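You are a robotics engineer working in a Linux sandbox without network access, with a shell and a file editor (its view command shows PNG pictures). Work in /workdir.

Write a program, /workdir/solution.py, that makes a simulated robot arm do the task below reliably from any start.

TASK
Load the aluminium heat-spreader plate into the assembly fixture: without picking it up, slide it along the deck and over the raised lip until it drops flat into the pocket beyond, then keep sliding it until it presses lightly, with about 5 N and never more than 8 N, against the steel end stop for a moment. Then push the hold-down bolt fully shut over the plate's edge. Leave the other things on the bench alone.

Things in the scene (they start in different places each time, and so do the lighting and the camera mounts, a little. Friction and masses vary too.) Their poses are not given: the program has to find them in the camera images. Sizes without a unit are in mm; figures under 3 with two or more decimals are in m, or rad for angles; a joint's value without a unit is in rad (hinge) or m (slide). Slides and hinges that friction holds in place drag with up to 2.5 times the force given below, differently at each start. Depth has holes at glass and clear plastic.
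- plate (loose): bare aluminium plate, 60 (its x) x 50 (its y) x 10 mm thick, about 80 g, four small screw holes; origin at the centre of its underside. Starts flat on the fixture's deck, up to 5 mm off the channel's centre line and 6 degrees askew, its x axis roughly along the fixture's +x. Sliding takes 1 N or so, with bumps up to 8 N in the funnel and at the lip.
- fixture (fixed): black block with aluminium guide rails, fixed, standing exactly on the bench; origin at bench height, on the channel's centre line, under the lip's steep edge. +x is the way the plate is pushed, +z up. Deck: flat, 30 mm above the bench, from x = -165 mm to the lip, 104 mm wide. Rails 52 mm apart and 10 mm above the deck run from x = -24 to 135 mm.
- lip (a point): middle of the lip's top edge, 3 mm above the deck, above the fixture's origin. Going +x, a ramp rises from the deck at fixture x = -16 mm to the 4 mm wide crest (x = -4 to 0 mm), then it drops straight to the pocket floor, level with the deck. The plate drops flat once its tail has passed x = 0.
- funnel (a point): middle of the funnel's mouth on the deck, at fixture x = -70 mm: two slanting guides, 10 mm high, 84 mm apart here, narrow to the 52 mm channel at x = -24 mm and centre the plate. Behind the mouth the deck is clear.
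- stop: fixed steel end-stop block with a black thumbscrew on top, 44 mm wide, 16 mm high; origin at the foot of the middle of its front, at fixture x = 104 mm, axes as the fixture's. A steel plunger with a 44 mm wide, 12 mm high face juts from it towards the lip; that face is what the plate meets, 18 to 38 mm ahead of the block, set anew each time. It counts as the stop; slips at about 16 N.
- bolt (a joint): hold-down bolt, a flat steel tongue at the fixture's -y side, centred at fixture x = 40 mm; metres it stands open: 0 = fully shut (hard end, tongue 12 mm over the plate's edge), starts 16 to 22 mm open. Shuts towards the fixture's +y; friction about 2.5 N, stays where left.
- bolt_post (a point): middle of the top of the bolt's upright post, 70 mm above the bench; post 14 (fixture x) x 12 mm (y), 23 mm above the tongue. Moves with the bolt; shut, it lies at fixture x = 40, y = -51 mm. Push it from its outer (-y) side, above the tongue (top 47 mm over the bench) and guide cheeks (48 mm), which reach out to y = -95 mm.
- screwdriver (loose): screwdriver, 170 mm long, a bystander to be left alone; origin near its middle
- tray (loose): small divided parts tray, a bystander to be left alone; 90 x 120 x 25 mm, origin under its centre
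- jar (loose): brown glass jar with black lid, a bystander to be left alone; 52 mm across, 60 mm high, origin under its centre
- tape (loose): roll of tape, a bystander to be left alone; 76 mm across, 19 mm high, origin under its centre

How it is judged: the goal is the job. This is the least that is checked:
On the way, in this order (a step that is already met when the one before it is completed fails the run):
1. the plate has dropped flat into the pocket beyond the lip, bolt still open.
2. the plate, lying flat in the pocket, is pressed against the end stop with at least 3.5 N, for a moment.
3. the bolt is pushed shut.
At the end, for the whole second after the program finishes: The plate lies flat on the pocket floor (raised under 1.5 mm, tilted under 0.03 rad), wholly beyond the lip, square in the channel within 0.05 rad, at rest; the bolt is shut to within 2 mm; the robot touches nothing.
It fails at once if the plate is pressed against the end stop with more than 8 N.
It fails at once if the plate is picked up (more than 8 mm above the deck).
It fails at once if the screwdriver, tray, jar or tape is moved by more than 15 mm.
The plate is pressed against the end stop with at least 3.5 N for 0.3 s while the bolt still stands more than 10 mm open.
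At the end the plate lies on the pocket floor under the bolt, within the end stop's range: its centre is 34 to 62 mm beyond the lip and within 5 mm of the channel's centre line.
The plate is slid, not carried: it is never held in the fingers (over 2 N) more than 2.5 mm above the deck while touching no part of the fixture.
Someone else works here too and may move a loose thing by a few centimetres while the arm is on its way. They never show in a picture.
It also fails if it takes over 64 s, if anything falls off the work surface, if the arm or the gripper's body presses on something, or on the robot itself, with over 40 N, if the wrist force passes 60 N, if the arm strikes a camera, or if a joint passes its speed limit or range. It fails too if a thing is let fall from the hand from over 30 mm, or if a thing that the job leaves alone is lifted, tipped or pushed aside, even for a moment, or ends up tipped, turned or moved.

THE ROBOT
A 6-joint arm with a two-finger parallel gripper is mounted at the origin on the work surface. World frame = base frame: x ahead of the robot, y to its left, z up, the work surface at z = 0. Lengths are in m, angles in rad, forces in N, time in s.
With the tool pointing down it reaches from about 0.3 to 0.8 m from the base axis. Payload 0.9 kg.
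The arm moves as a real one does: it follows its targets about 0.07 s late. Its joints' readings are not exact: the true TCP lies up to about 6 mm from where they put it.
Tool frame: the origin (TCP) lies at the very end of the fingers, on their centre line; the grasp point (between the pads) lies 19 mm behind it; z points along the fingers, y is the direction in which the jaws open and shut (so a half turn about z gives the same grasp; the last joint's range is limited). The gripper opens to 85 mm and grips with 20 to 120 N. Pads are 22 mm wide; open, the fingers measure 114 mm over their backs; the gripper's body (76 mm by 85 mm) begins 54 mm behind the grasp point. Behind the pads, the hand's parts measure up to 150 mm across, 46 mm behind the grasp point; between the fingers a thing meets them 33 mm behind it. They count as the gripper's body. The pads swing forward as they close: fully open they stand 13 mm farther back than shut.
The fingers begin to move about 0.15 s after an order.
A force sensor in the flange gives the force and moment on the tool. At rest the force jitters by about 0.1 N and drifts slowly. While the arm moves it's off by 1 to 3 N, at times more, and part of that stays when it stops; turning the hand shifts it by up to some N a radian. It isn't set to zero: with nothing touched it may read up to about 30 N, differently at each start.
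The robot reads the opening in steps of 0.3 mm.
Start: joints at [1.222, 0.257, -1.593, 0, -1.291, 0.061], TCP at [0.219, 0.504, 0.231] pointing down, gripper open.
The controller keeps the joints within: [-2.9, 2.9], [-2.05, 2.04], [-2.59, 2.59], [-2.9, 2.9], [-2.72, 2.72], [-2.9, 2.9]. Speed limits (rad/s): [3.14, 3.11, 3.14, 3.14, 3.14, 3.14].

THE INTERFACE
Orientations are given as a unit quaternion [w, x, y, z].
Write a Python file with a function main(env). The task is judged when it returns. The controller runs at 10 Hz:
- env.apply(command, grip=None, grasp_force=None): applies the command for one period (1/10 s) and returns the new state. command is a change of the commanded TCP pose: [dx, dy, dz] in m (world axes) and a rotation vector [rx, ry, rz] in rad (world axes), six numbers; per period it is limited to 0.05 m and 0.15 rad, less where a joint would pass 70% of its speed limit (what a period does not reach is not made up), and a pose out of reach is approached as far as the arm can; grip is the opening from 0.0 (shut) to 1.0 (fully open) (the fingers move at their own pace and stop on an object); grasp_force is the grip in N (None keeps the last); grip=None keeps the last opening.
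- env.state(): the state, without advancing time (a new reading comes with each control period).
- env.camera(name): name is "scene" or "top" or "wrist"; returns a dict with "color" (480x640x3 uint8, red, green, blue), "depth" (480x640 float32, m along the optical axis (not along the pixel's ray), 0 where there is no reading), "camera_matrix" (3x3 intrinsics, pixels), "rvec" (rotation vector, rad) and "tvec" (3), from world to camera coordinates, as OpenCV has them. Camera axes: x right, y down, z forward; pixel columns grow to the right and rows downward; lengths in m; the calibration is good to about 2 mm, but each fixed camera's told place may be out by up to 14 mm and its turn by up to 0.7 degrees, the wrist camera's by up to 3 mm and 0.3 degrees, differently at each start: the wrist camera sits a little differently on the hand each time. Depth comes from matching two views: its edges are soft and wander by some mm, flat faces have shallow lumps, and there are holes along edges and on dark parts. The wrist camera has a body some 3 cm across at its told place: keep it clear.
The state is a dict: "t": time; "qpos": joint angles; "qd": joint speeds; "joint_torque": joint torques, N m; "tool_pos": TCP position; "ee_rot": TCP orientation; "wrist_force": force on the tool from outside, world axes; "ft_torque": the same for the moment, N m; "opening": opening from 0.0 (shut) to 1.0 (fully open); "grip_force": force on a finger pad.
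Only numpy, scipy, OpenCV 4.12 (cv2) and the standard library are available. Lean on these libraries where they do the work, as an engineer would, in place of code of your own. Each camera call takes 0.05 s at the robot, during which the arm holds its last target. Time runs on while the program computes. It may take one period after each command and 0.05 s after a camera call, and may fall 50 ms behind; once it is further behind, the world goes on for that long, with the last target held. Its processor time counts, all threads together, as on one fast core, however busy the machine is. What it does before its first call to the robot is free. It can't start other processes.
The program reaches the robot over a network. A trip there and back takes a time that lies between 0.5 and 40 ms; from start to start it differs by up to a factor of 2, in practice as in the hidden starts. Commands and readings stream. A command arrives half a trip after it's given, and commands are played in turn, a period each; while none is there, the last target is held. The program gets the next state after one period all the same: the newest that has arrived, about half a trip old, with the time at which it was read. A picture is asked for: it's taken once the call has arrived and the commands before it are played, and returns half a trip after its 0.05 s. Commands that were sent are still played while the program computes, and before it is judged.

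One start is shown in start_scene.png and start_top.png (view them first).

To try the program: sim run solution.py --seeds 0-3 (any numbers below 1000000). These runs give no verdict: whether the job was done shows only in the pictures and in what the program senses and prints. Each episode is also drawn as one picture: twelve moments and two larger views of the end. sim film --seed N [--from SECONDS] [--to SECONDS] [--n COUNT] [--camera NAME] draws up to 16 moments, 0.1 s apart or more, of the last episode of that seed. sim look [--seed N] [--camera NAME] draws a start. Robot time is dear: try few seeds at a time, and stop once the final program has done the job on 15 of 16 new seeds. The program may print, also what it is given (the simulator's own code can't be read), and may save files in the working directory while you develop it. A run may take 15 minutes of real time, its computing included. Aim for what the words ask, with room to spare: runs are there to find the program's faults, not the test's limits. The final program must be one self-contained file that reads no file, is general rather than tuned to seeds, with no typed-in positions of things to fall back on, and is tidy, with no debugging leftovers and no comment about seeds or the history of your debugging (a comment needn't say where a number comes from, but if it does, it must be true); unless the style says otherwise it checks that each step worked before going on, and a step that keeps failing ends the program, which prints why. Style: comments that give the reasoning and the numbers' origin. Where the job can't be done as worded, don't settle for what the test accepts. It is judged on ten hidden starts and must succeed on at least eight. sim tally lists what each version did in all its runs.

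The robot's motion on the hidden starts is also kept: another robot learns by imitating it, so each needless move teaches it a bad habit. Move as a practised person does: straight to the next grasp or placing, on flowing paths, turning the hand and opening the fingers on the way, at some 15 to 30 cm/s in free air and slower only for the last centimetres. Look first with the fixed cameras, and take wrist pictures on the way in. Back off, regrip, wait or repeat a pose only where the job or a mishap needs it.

View /workdir/start_scene.png

View /workdir/start_top.png

```bash
cd /workdir; ls -la; sim --help; sim run --help; sim look --help; sim film --help; nproc; python -V
```

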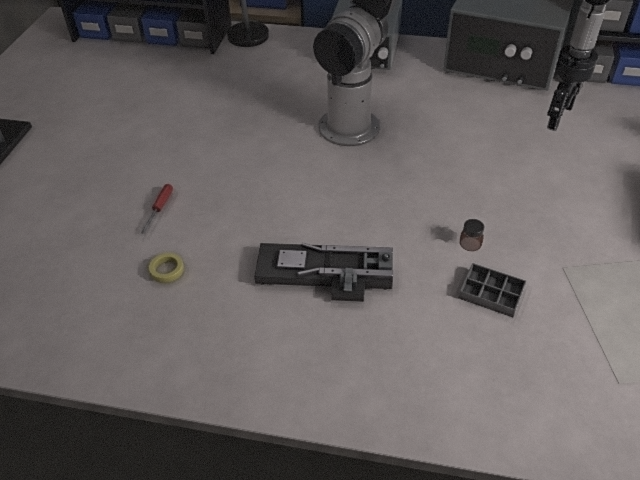

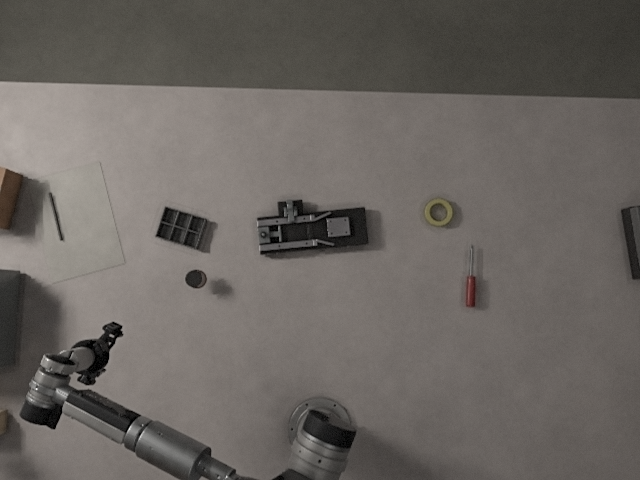

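```text
total 740
drwxr-xr-x  3 agent agent   4096 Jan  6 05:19 .
drwxr-xr-x 23 root  root    4096 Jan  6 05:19 ..
drwxr-xr-x  2 agent agent   4096 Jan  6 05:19 pics
-rw-r--r--  1 agent agent 384419 Jan  1  1970 start_scene.png
-rw-r--r--  1 agent agent 359147 Jan  1  1970 start_top.png
usage: sim [-h] {run,look,film,tally} ...

positional arguments:
  {run,look,film,tally}

options:
  -h, --help            show this help message and exit
usage: sim run [-h] [--seeds SEEDS] [--film] program

positional arguments:
  program

options:
  -h, --help     show this help message and exit
  --seeds SEEDS
  --film
usage: sim look [-h] [--seed SEED] [--camera CAMERA]

options:
  -h, --help       show this help message and exit
  --seed SEED
  --camera CAMERA
usage: sim film [-h] [--seed SEED] [--from START] [--to STOP] [--n N]
                [--camera CAMERA]

options:
  -h, --help       show this help message and exit
  --seed SEED
  --from START
  --to STOP
  --n N
  --camera CAMERA
4
Python 3.13.15
```

```bash
cd /workdir; mkdir -p data; cat > grab.py <<'E'
import numpy as np, pickle, time, os
def main(env):
    s=env.state(); print(s)
    d={n:env.camera(n) for n in ("scene","top","wrist")}
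    d['s']=s
    k=len(os.listdir('data'))
    pickle.dump(d,open(f'data/g{k}.pkl','wb'))
    for n in ("scene","top","wrist"): print(n,d[n]['camera_matrix'],d[n]['rvec'],d[n]['tvec'])
E
sim run grab.py --seeds 0-5; ls data pics; sim tally
```

```text
seed 0: ran (1.45 s)
  peaks (forces smoothed over 0.04 s; joint_speed as a share of its limit): {'wrist_N': 0.02, 'joint_speed': 0.0}
  printed:
    {'t': 0.0, 'qpos': array([ 1.22158428e+00,  2.57650592e-01, -1.59393900e+00,  7.48222216e-05,
           -1.29109817e+00,  6.05589576e-02]), 'qd': array([ 7.27123406e-04, -3.82942592e-04, -1.70263044e-03, -7.80001625e-04,
           -6.75988197e-04, -5.45896810e-05]), 'joint_torque': array([ 1.77549260e-03, -2.07153033e+01,  1.28341750e+01, -5.78126121e-01,
           -1.53741248e-02,  1.75841807e-03]), 'tool_pos': array([0.21901335, 0.50420172, 0.23075248]), 'ee_rot': array([ 2.98653000e-04,  8.36187140e-01,  5.48443950e-01, -4.60340298e-04]), 'wrist_force': array([  3.93548763,   7.09031542, -11.84606077]), 'ft_torque': array([ 0.17226461, -0.22391898, -0.07612353]), 'grip_force': 0.0, 'opening': 0.9991100702576113}
    scene [[651.93632375   0.         320.3937612 ]
     [  0.         651.93632375 243.58942164]
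     [  0.           0.           1.        ]] [ 1.56949139  2.00158223 -0.79552233] [ 0.08769421 -0.29793583  1.82259848]
    top [[633.33463213   0.         322.71507518]
     [  0.         633.33463213 237.03509106]
     [  0.           0.           1.        ]] [ 2.16242441 -2.19078321  0.09692385] [0.0139193  0.51773841 1.70098474]
    wrist [[444.76589804   0.         314.7679068 ]
     [  0.         444.76589804 236.78279584]
     [  0.           0.           1.        ]] [-2.8248414   0.58719164  0.0765592 ] [0.00387581 0.49693275 0.51996816]
seed 1: ran (1.45 s)
  peaks (forces smoothed over 0.04 s; joint_speed as a share of its limit): {'wrist_N': 0.02, 'joint_speed': 0.0}
  printed:
    {'t': 0.0, 'qpos': array([ 1.22160335e+00,  2.57668071e-01, -1.59396559e+00,  5.58381163e-05,
           -1.29109278e+00,  6.06094041e-02]), 'qd': array([-0.00036027,  0.00038359, -0.00147071, -0.000191  ,  0.00234989,
            0.00131745]), 'joint_torque': array([ 2.71773842e-03, -2.07210011e+01,  1.28363256e+01, -5.77480844e-01,
           -1.05726498e-02,  4.06666263e-03]), 'tool_pos': array([0.21900545, 0.50419421, 0.2307319 ]), 'ee_rot': array([ 3.17549112e-04,  8.36194295e-01,  5.48433021e-01, -4.70377424e-04]), 'wrist_force': array([ 0.92499618, -7.09714037, -3.06377942]), 'ft_torque': array([-0.06972073,  0.03226421, -0.08552848]), 'grip_force': 0.0, 'opening': 0.9991100702576113}
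    scene [[651.93632375   0.         320.3937612 ]
     [  0.         651.93632375 243.58942164]
     [  0.           0.           1.        ]] [ 1.58852168  1.97383095 -0.79451289] [ 0.0746029  -0.32040712  1.79436255]
    top [[633.33463213   0.         322.71507518]
     [  0.         633.33463213 237.03509106]
     [  0.           0.           1.        ]] [ 2.14655813 -2.19055048  0.09416581] [0.04617104 0.50307756 1.71432532]
    wrist [[444.76589804   0.         314.7679068 ]
     [  0.         444.76589804 236.78279584]
     [  0.           0.           1.        ]] [-2.8248414   0.58719164  0.0765592 ] [0.00387282 0.49693254 0.51996775]
seed 2: ran (1.45 s)
  peaks (forces smoothed over 0.04 s; joint_speed as a share of its limit): {'wrist_N': 0.02, 'joint_speed': 0.0}
  printed:
    {'t': 0.0, 'qpos': array([ 1.22162902e+00,  2.57668724e-01, -1.59395333e+00,  7.30437040e-05,
           -1.29111353e+00,  6.06247050e-02]), 'qd': array([-0.00055636, -0.00059817,  0.00087202,  0.00044179,  0.00158796,
           -0.00121083]), 'joint_torque': array([ 1.79110189e-03, -2.07248312e+01,  1.28340052e+01, -5.78212742e-01,
           -1.49798593e-02, -3.10952292e-03]), 'tool_pos': array([0.21898729, 0.50420037, 0.23073624]), 'ee_rot': array([ 3.13665382e-04,  8.36192754e-01,  5.48435366e-01, -4.78976605e-04]), 'wrist_force': array([ -0.29848121,  -2.42677336, -10.25584973]), 'ft_torque': array([ 0.09553384,  0.13586222, -0.03401931]), 'grip_force': 0.0, 'opening': 0.9991100702576113}
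    scene [[651.93632375   0.         320.3937612 ]
     [  0.         651.93632375 243.58942164]
     [  0.           0.           1.        ]] [ 1.58436907  2.00005406 -0.81860284] [ 0.10221287 -0.32344513  1.8194422 ]
    top [[633.33463213   0.         322.71507518]
     [  0.         633.33463213 237.03509106]
     [  0.           0.           1.        ]] [ 2.1943915  -2.16370086  0.1223285 ] [0.00296905 0.52651818 1.72647359]
    wrist [[444.76589804   0.         314.7679068 ]
     [  0.         444.76589804 236.78279584]
     [  0.           0.           1.        ]] [-2.8248414   0.58719164  0.0765592 ] [0.00386679 0.49693384 0.51996894]
seed 3: ran (1.45 s)
  peaks (forces smoothed over 0.04 s; joint_speed as a share of its limit): {'wrist_N': 0.02, 'joint_speed': 0.0}
  printed:
    {'t': 0.0, 'qpos': array([ 1.22161052e+00,  2.57665292e-01, -1.59397238e+00,  7.08763039e-05,
           -1.29106711e+00,  6.05993549e-02]), 'qd': array([-8.15320063e-04,  8.92064597e-04,  4.41562509e-05,  7.54802406e-04,
            3.24516465e-04, -8.41558065e-04]), 'joint_torque': array([-1.84558355e-03, -2.07312661e+01,  1.28330264e+01, -5.73337992e-01,
           -1.29294637e-02, -6.02725200e-04]), 'tool_pos': array([0.21899932, 0.50420187, 0.23072974]), 'ee_rot': array([ 3.05278878e-04,  8.36190718e-01,  5.48438485e-01, -4.66017771e-04]), 'wrist_force': array([3.4493498 , 0.21620611, 0.77151434]), 'ft_torque': array([ 0.00290543, -0.04717498, -0.01805141]), 'grip_force': 0.0, 'opening': 0.9991100702576113}
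    scene [[651.93632375   0.         320.3937612 ]
     [  0.         651.93632375 243.58942164]
     [  0.           0.           1.        ]] [ 1.58520983  2.00122805 -0.81534242] [ 0.11404857 -0.32537578  1.81909214]
    top [[633.33463213   0.         322.71507518]
     [  0.         633.33463213 237.03509106]
     [  0.           0.           1.        ]] [ 2.21047542 -2.15870124  0.07739006] [0.01075985 0.49476526 1.73728356]
    wrist [[444.76589804   0.         314.7679068 ]
     [  0.         444.76589804 236.78279584]
     [  0.           0.           1.        ]] [-2.8248414   0.58719164  0.0765592 ] [0.00387306 0.49693249 0.51996771]
seed 4: ran (1.45 s)
  peaks (forces smoothed over 0.04 s; joint_speed as a share of its limit): {'wrist_N': 0.02, 'joint_speed': 0.0}
  printed:
    {'t': 0.0, 'qpos': array([ 1.22160784e+00,  2.57668874e-01, -1.59395871e+00,  8.61689503e-05,
           -1.29108880e+00,  6.05980548e-02]), 'qd': array([-2.31056263e-04,  4.78757258e-04, -5.75193939e-04, -8.27454051e-04,
           -9.06114691e-05,  3.19455073e-04]), 'joint_torque': array([ 1.03333616e-03, -2.07282025e+01,  1.28330069e+01, -5.76489648e-01,
           -1.88657168e-02, -2.35734035e-03]), 'tool_pos': array([0.21899606, 0.50420184, 0.23073318]), 'ee_rot': array([ 3.02860411e-04,  8.36192253e-01,  5.48436139e-01, -4.75065036e-04]), 'wrist_force': array([-8.84557799, -0.94912227, -2.55534973]), 'ft_torque': array([ 0.00142211,  0.27303221, -0.09614009]), 'grip_force': 0.0, 'opening': 0.9991100702576113}
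    scene [[651.93632375   0.         320.3937612 ]
     [  0.         651.93632375 243.58942164]
     [  0.           0.           1.        ]] [ 1.57858606  1.97512729 -0.82946803] [ 0.07368211 -0.27944926  1.83316948]
    top [[633.33463213   0.         322.71507518]
     [  0.         633.33463213 237.03509106]
     [  0.           0.           1.        ]] [ 2.17314033 -2.15965587  0.09293646] [0.02558476 0.50957299 1.71312904]
    wrist [[444.76589804   0.         314.7679068 ]
     [  0.         444.76589804 236.78279584]
     [  0.           0.           1.        ]] [-2.8248414   0.58719164  0.0765592 ] [0.0038736  0.49693232 0.51996753]
seed 5: ran (1.45 s)
  peaks (forces smoothed over 0.04 s; joint_speed as a share of its limit): {'wrist_N': 0.02, 'joint_speed': 0.0}
  printed:
    {'t': 0.0, 'qpos': array([ 1.22161196e+00,  2.57648651e-01, -1.59396367e+00,  4.17918199e-05,
           -1.29108518e+00,  6.05740905e-02]), 'qd': array([ 3.68085518e-04,  1.76593757e-03, -8.94545621e-04, -1.52903207e-03,
            1.11978838e-03, -7.93133919e-05]), 'joint_torque': array([ 1.46312695e-03, -2.07361661e+01,  1.28286548e+01, -5.74486965e-01,
           -2.00319134e-02,  2.04328846e-03]), 'tool_pos': array([0.21900643, 0.50419856, 0.23074403]), 'ee_rot': array([ 3.14296841e-04,  8.36181192e-01,  5.48453015e-01, -4.54747178e-04]), 'wrist_force': array([ 1.42544432, -8.26793145, -1.68788373]), 'ft_torque': array([-0.49971904, -0.1573778 ,  0.34169621]), 'grip_force': 0.0, 'opening': 0.9991100702576113}
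    scene [[651.93632375   0.         320.3937612 ]
     [  0.         651.93632375 243.58942164]
     [  0.           0.           1.        ]] [ 1.54895847  2.01549091 -0.80761214] [ 0.12537053 -0.3034042   1.81619675]
    top [[633.33463213   0.         322.71507518]
     [  0.         633.33463213 237.03509106]
     [  0.           0.           1.        ]] [ 2.15963829 -2.20563829  0.10835309] [0.02015725 0.5023638  1.7077268 ]
    wrist [[444.76589804   0.         314.7679068 ]
     [  0.         444.76589804 236.78279584]
     [  0.           0.           1.        ]] [-2.8248414   0.58719164  0.0765592 ] [0.00386861 0.49693387 0.51996908]
6 run
data:
g0.pkl
g1.pkl
g2.pkl
g3.pkl
g4.pkl
g5.pkl

pics:
version 1, grab.py: 6 runs, on seeds 0-5; peak wrist force 0 N, highest fall 0 mm, largest shift of a thing to be left alone 0 mm
The program as it stands hasn't run.
```

```bash
cd /workdir; cat > v.py <<'E'
import pickle,numpy as np,cv2
from scipy.spatial.transform import Rotation as R
rows=[]
def ortho(c,z,x0,x1,y0,y1,res):
    X,Y=np.meshgrid(np.arange(x1,x0,-res),np.arange(y1,y0,-res),indexing='ij')
    P=np.stack([X,Y,np.full_like(X,z)],-1)@R.from_rotvec(c['rvec']).as_matrix().T+c['tvec']
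    uv=P@c['camera_matrix'].T; u=(uv[...,0]/uv[...,2]).astype('f4');v=(uv[...,1]/uv[...,2]).astype('f4')
    return u,v
def cloud(c):
    K=c['camera_matrix'];v,u=np.mgrid[:480,:640];d=c['depth']
    P=np.stack([(u-K[0,2])/K[0,0]*d,(v-K[1,2])/K[1,1]*d,d],-1)
    return (P-c['tvec'])@R.from_rotvec(c['rvec']).as_matrix()
if __name__=='__main__':
  for k in range(6):
    d=pickle.load(open(f'data/g{k}.pkl','rb'));r=[]
    for n in('top','scene'):
        c=d[n];u,v=ortho(c,.03,.38,.72,-.25,.25,.0012)
        r.append(cv2.remap(c['color'][...,::-1],u,v,cv2.INTER_CUBIC))
        z=cloud(c)[...,2].astype('f4'); z[c['depth']==0]=-1
        z=cv2.remap(z,u,v,cv2.INTER_NEAREST)
        im=cv2.applyColorMap(np.clip((z+.02)/.1*255,0,255).astype('u1'),cv2.COLORMAP_TURBO);im[z<-.5]=0
        r.append(im)
    rows.append(np.hstack(r))
  cv2.imwrite('o.png',np.vstack(rows))
  c=d['wrist'];cv2.imwrite('w.png',c['color'][...,::-1])
  s=d['s'];Rt=R.from_quat(s['ee_rot'],scalar_first=True).as_matrix();Rc=R.from_rotvec(c['rvec']).as_matrix()
  print(Rt.T@(-Rc.T@c['tvec']-s['tool_pos']),'\n',Rt.T@Rc.T,'\n',Rt)
  for n in ('top','scene'):
    c=d[n];print(-R.from_rotvec(c['rvec']).as_matrix().T@c['tvec'])
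E
python v.py
```

View /workdir/o.png

View /workdir/w.png

```text
[ 0.0643253  -0.00393244 -0.14360107] 
 [[-4.68213936e-05 -9.66479934e-01 -2.56742155e-01]
 [ 9.99999947e-01 -1.27710165e-04  2.98384659e-04]
 [-3.21171369e-04 -2.56742128e-01  9.66479890e-01]] 
 [[ 3.98435152e-01  9.17196389e-01 -4.62292216e-04]
 [ 9.17195814e-01 -3.98435420e-01 -1.02758473e-03]
 [-1.12669059e-03 -1.45866084e-05 -9.99999365e-01]]
[0.34130453 0.00883314 1.75458357]
[1.47686343 0.26834585 1.09128191]
```

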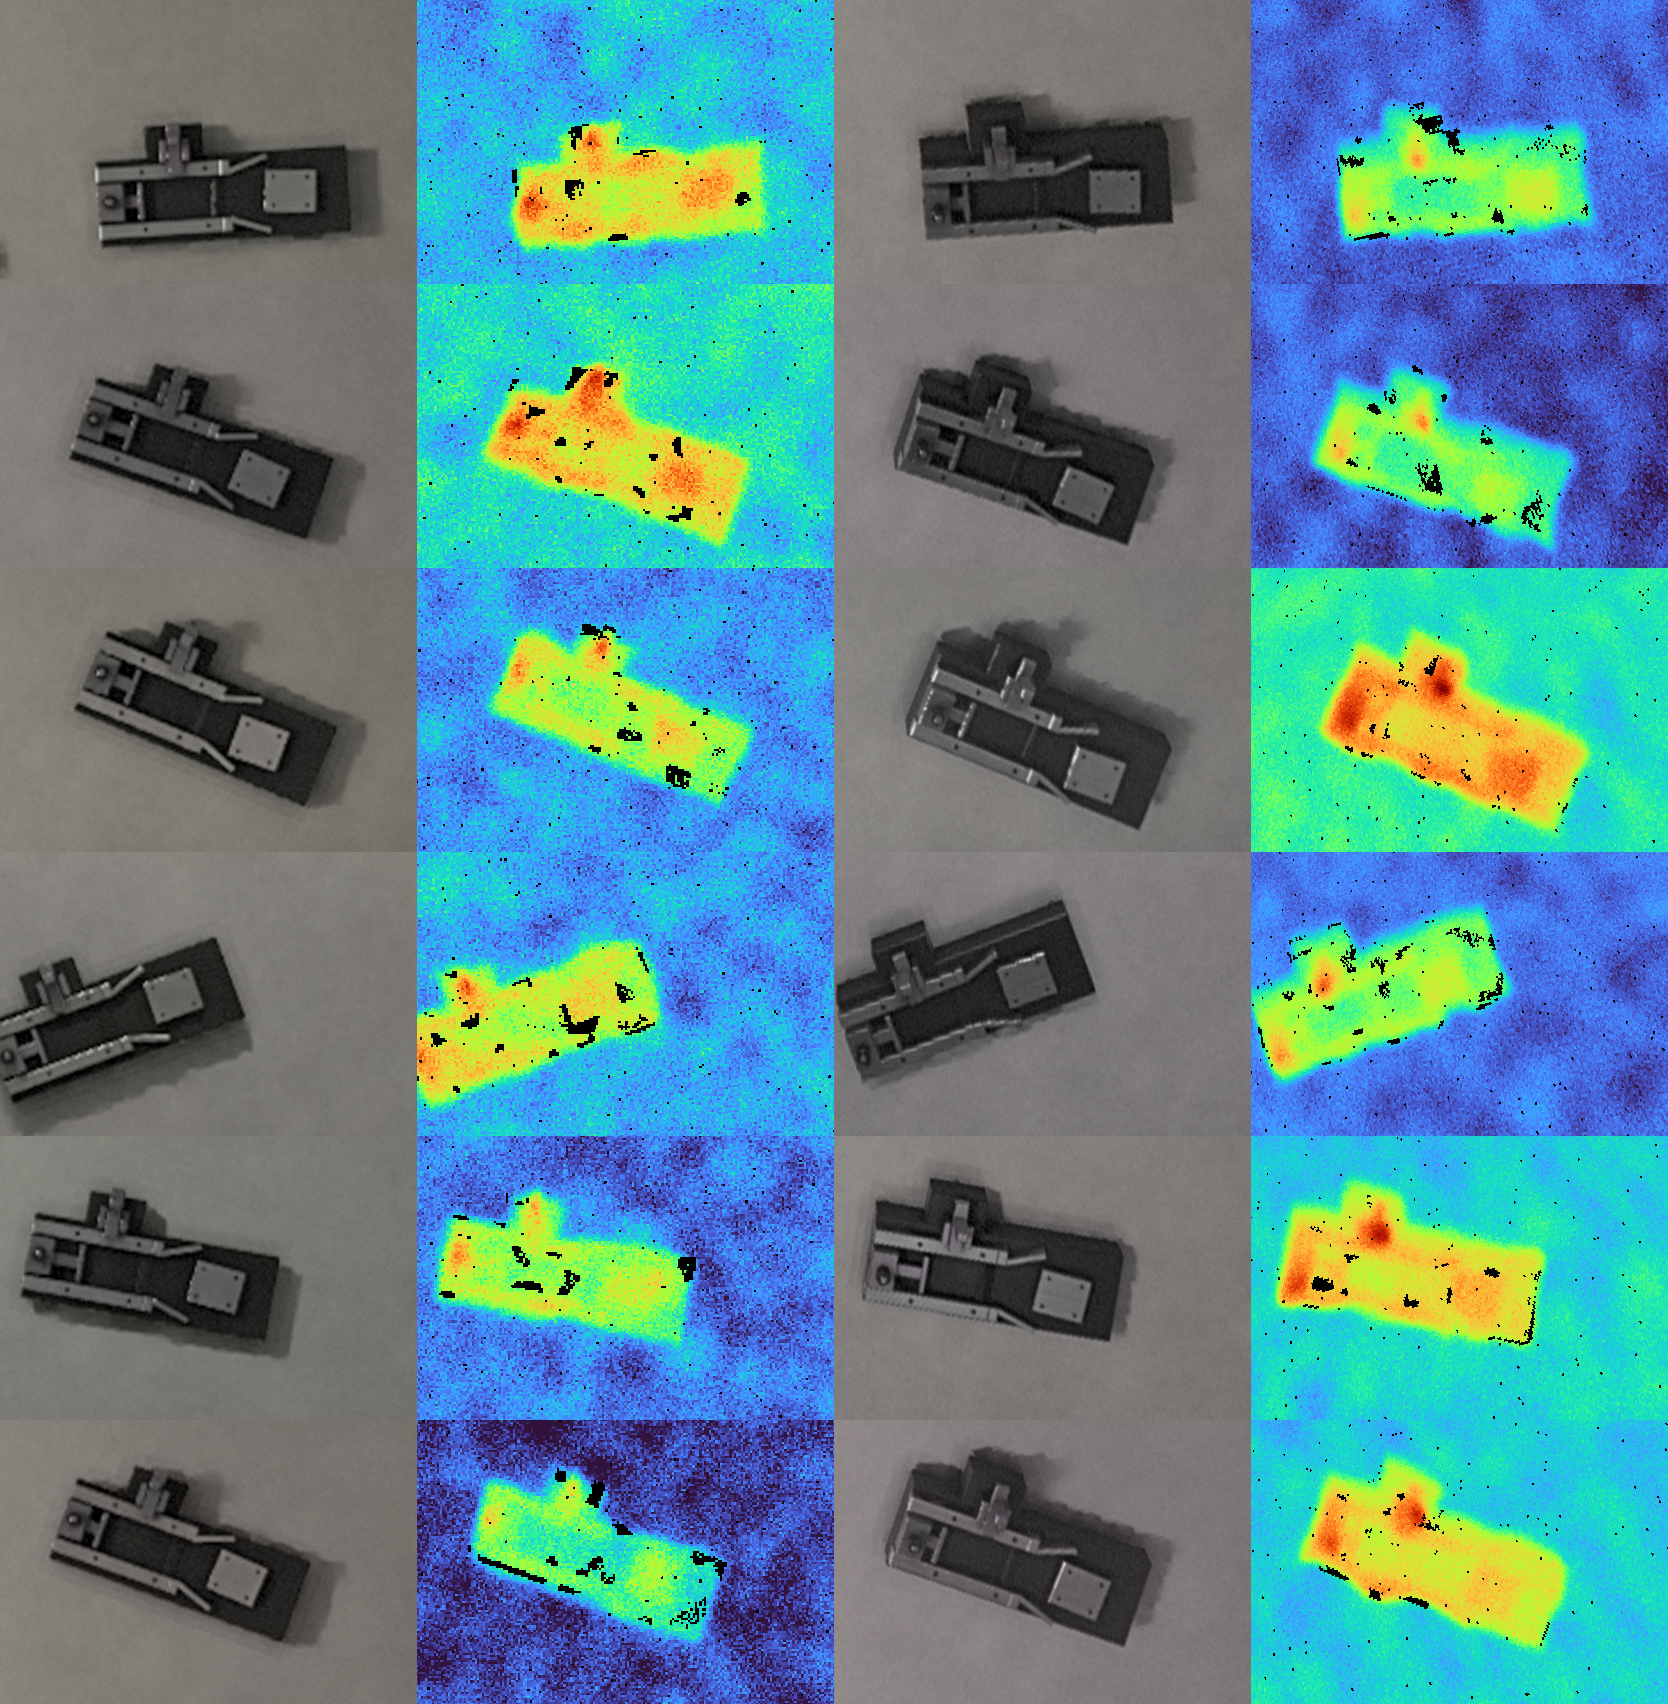

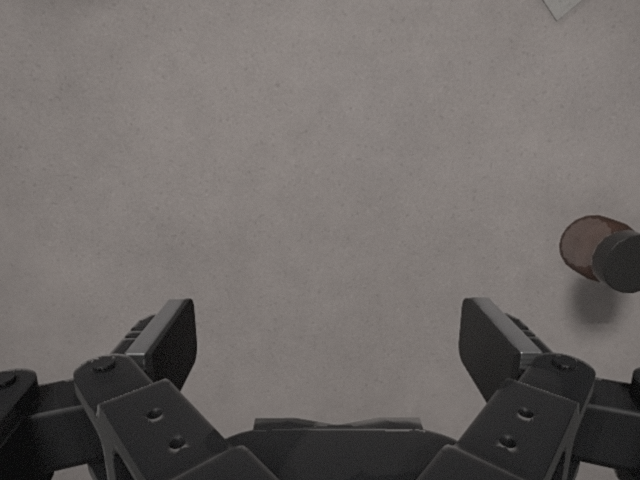

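```bash
cd /workdir; cat > ex.py <<'E'
import numpy as np, cv2, pickle, os
from scipy.spatial.transform import Rotation as R
def cloud(c,s=1):
    K=c['camera_matrix'];v,u=np.mgrid[:480:s,:640:s];d=c['depth'][::s,::s]
    P=np.stack([(u-K[0,2])/K[0,0]*d,(v-K[1,2])/K[1,1]*d,d],-1)
    return (P-c['tvec'])@R.from_rotvec(c['rvec']).as_matrix()
def coarse(c):
    P=cloud(c);ok=(c['depth']>0)&(P[...,0]>.25)&(P[...,0]<.8)&(abs(P[...,1])<.45)
    Q=P[ok][::7];A=np.c_[Q[:,:2],np.ones(len(Q))];w=abs(Q[:,2]-np.median(Q[:,2]))<.015
    for _ in range(3):
        p=np.linalg.lstsq(A[w],Q[w,2],rcond=None)[0];w=abs(A@p-Q[:,2])<.008
    h=P[...,2]-P[...,:2]@p[:2]-p[2]
    m=(ok&(h>.016)&(h<.09)).astype('u1');m=cv2.morphologyEx(m,cv2.MORPH_CLOSE,np.ones((3,3)))
    n,l,st,_=cv2.connectedComponentsWithStats(m);k=1+st[1:,4].argmax()
    xy=P[(l==k)&ok][:,:2].astype('f4');ctr,wh,a=cv2.minAreaRect(xy);a=np.radians(a)+(0 if wh[0]>wh[1] else np.pi/2)
    if np.sin(a)<0:a+=np.pi
    Rz=R.from_euler('z',a).as_matrix()[:2,:2]
    o=np.array(ctr)+Rz@[.015,.022]
    return o,a,wh
class Arm:
    def __init__(s,env):
        s.env=env;s.s=env.state();s.p=s.s['tool_pos'].copy();s.r=R.from_quat(s.s['ee_rot'],scalar_first=True);s.log=[];s.tag=''
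    def step(s,p,r=None,**k):
        r=s.r if r is None else r
        s.s=s.env.apply(np.r_[p-s.p,(r*s.r.inv()).as_rotvec()],**k);s.p=np.array(p);s.r=r;s.log.append(dict(s.s,cmd=s.p,tag=s.tag));return s.s
    def move(s,p,r=None,T=1,**k):
        p0,r0=s.p,s.r;r=r0 if r is None else r;rv=(r*r0.inv()).as_rotvec();n=int(round(T*10))
        for i in range(1,n+1):
            u=i/n;u=u*u*(3-2*u);s.step(p0+(p-p0)*u,R.from_rotvec(rv*u)*r0,**k)
    def wait(s,n,**k):
        for _ in range(n):s.step(s.p,**k)
def main(env):
    D={'top':env.camera('top'),'scene':env.camera('scene'),'w0':env.camera('wrist')};o,a,wh=coarse(D['top']);print(o,a,wh)
    Rz=R.from_euler('z',a);W=lambda x,y,z:np.r_[o,0]+Rz.apply([x,y,z])/1000
    r=Rz*R.from_euler('x',np.pi);A=Arm(env)
    D['o']=o;D['a']=a;D['w']=[]
    def pic():
        A.wait(3);D['w'].append((env.camera('wrist'),A.s))
    A.move(W(-40,0,200),r,3,grip=0.);pic()
    A.move(W(-100,0,130),r,1,grip=.25);pic()
    A.move(W(-150,0,80),r,1);pic()
    A.move(W(10,0,90),r,1.5,grip=0.);pic()
    D['log']=A.log
    pickle.dump(D,open(f'data/e{len([f for f in os.listdir("data") if f[0]=="e"])}.pkl','wb'))
E
sim run ex.py --seeds 0-1; python - <<'E'
import pickle,cv2,numpy as np
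D=pickle.load(open('data/e0.pkl','rb'))
im=[cv2.convertScaleAbs(c['color'][...,::-1],alpha=1.6) for c,s in D['w']]
cv2.imwrite('o.png',np.vstack([np.hstack(im[:2]),np.hstack(im[2:])]))
from ex import cloud
im=[]
for c,s in D['w']:
    z=cloud(c)[...,2];i=cv2.applyColorMap(np.clip((z+.01)/.09*255,0,255).astype('u1'),cv2.COLORMAP_TURBO);i[c['depth']==0]=0;im.append(i)
cv2.imwrite('w.png',np.vstack([np.hstack(im[:2]),np.hstack(im[2:])]))
np.set_printoptions(precision=2,suppress=True,linewidth=150)
for l in D['log']:print(round(l['t'],2),(l['tool_pos']-l['cmd'])*1e3,l['wrist_force'],round(l['opening'],3))
E
```

View /workdir/o.png

View /workdir/w.png

```text
seed 0: ran (9.36 s)
  peaks (forces smoothed over 0.04 s; joint_speed as a share of its limit): {'wrist_N': 0.7, 'joint_speed': 0.22}
  printed:
    [0.54651265 0.0185903 ] 1.189324999093892 (0.3181910216808319, 0.16399814188480377)
seed 1: ran (9.36 s)
  peaks (forces smoothed over 0.04 s; joint_speed as a share of its limit): {'wrist_N': 0.67, 'joint_speed': 0.27}
  printed:
    [0.5094542  0.12672719] 1.8915052373807621 (0.14965902268886566, 0.3162030279636383)
seed 0 drawn, picture: /workdir/pics/film_8_0.png
seed 1 drawn, picture: /workdir/pics/film_8_1.png
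2 run
0.25 [-1.03  1.69  0.08] [  3.66   6.97 -11.83] 0.999
0.35 [-2.84  4.09 -0.26] [  3.37   8.28 -11.43] 0.936
0.45 [-3.84  5.66 -0.22] [  3.67   7.46 -11.74] 0.776
0.55 [-4.38  7.07  0.39] [  3.28   7.72 -12.97] 0.605
0.65 [-4.95  8.41  0.89] [  3.31   8.63 -11.46] 0.424
0.75 [-5.54  9.66  1.13] [  2.4    7.08 -11.25] 0.238
0.85 [-6.2  10.82  1.27] [  4.05   6.49 -11.72] 0.054
0.95 [-6.86 11.97  1.43] [  2.96   6.52 -12.49] 0.0
1.05 [-7.5  12.98  1.53] [  3.46   7.62 -12.03] 0.0
1.15 [-8.04 13.88  1.66] [  4.2    7.48 -12.16] 0.0
1.25 [-8.49 14.59  1.75] [  3.12   7.35 -11.7 ] 0.0
1.35 [-8.85 15.18  1.84] [  3.04   8.06 -13.47] 0.0
1.45 [-9.14 15.62  1.95] [  3.41   6.31 -12.17] 0.0
1.55 [-9.31 15.9   2.01] [  3.4    8.32 -11.94] 0.0
1.65 [-9.43 16.02  2.04] [  4.18   8.78 -11.42] 0.0
1.75 [-9.44 16.    2.1 ] [  3.64   8.67 -13.08] 0.0
1.85 [-9.45 15.74  3.18] [  4.53   7.35 -12.49] 0.0
1.95 [-10.82  14.58   2.83] [  4.91   7.73 -12.76] 0.0
2.05 [-11.17  13.94   2.39] [  4.97   7.39 -11.93] 0.0
2.15 [-10.87  13.42   2.4 ] [  2.72   8.43 -12.61] 0.0
2.25 [-10.51  12.71   2.39] [  3.66   7.4  -11.09] 0.0
2.35 [-10.07  11.86   2.36] [  3.72   7.08 -12.71] 0.0
2.45 [-9.55 10.85  2.31] [  3.23   8.39 -12.38] 0.0
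2.55 [-8.81  9.69  2.26] [  3.5    7.28 -12.18] 0.0
2.65 [-7.83  8.4   2.16] [  3.94   7.28 -12.21] 0.0
2.75 [-6.59  6.98  2.08] [  3.49   7.96 -12.81] 0.0
2.85 [-4.59  5.58  1.97] [  3.59   6.3  -11.65] 0.0
2.95 [-3.18  4.13  1.4 ] [  3.98   7.55 -11.41] 0.0
3.05 [-1.88  2.53  0.83] [  4.15   6.94 -11.97] 0.0
3.15 [-0.6   0.7   0.53] [  3.77   6.82 -12.88] 0.0
3.25 [ 0.04 -0.02  0.52] [  3.63   7.04 -11.76] 0.0
3.35 [-0.    0.12  0.54] [  3.38   7.2  -11.57] 0.0
3.45 [0.04 0.15 0.61] [  3.26   7.27 -12.01] 0.0
3.61 [0.71 1.58 2.63] [  2.9    7.59 -12.46] 0.0
3.71 [2.74 3.64 6.32] [  3.68   7.22 -11.56] 0.069
3.81 [2.88 4.68 7.03] [  3.79   7.06 -12.28] 0.238
3.91 [2.51 5.11 7.07] [  4.2    7.91 -12.43] 0.25
4.01 [2.32 5.19 7.07] [  3.56   8.45 -11.99] 0.25
4.11 [2.13 4.99 6.81] [  4.05   7.14 -11.38] 0.25
4.21 [1.82 4.48 6.13] [  4.31   7.24 -11.76] 0.25
4.31 [1.42 3.64 5.02] [  3.58   7.32 -13.08] 0.25
4.41 [0.83 2.43 3.39] [  2.8    8.06 -12.18] 0.25
4.51 [0.13 0.79 1.35] [  3.56   6.89 -12.01] 0.25
4.61 [-0.01  0.01  0.38] [  3.12   7.46 -11.63] 0.25
4.71 [0.06 0.01 0.4 ] [  3.26   7.31 -11.56] 0.25
4.81 [0.05 0.02 0.38] [  3.14   7.18 -11.65] 0.25
4.96 [0.77 1.31 1.6 ] [  3.31   7.64 -11.77] 0.25
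5.06 [1.59 3.15 3.52] [  3.79   7.19 -11.95] 0.25
5.16 [1.81 4.07 4.42] [  2.08   6.82 -12.65] 0.25
5.26 [1.79 4.42 4.77] [  3.73   6.66 -11.4 ] 0.25
5.36 [1.77 4.47 4.93] [  3.36   7.74 -11.06] 0.25
5.46 [1.66 4.31 4.81] [  2.8    7.03 -11.65] 0.25
5.56 [1.46 3.88 4.39] [  3.53   7.59 -11.2 ] 0.25
5.66 [1.12 3.17 3.62] [  3.93   7.42 -11.77] 0.25
5.76 [0.68 2.14 2.51] [  3.54   7.22 -11.92] 0.25
5.86 [0.1  0.81 1.03] [  3.66   7.67 -12.11] 0.25
5.96 [-0.01  0.13  0.38] [  3.53   7.52 -12.26] 0.25
6.06 [0.01 0.14 0.37] [  3.74   7.39 -11.88] 0.25
6.16 [0.01 0.14 0.37] [  3.74   7.51 -11.96] 0.25
6.31 [-0.74 -1.76  0.24] [  3.28   7.1  -12.15] 0.25
6.41 [-2.29 -4.69 -0.13] [  3.51   6.71 -11.86] 0.181
6.51 [-3.67 -6.02 -1.03] [  1.6    6.42 -12.34] 0.012
6.61 [-3.48 -6.85 -0.8 ] [  2.96   6.95 -12.33] 0.0
6.71 [-3.31 -7.42 -0.44] [  4.29   7.27 -11.49] 0.0
6.81 [-3.33 -7.87 -0.27] [  3.47   6.27 -12.3 ] 0.0
6.91 [-3.37 -8.16 -0.19] [  2.41   7.63 -11.11] 0.0
7.01 [-3.37 -8.21 -0.13] [  3.21   6.56 -11.78] 0.0
7.11 [-3.27 -8.   -0.1 ] [  2.85   7.92 -11.52] 0.0
7.21 [-3.07 -7.51 -0.07] [  3.04   7.52 -12.01] 0.0
7.31 [-2.76 -6.71 -0.04] [  3.72   7.11 -12.13] 0.0
7.41 [-2.33 -5.6   0.  ] [  2.97   7.67 -11.77] 0.0
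7.51 [-1.79 -4.17  0.1 ] [  3.29   8.21 -12.15] 0.0
7.61 [-1.09 -2.45  0.21] [  3.5    7.59 -12.46] 0.0
7.71 [-0.28 -0.42  0.34] [  3.41   7.91 -12.24] 0.0
7.81 [0.08 0.52 0.45] [  3.84   7.49 -12.46] 0.0
7.91 [0.05 0.51 0.44] [  3.67   7.46 -12.3 ] 0.0
8.01 [0.05 0.51 0.44] [  3.71   7.52 -12.03] 0.0
```

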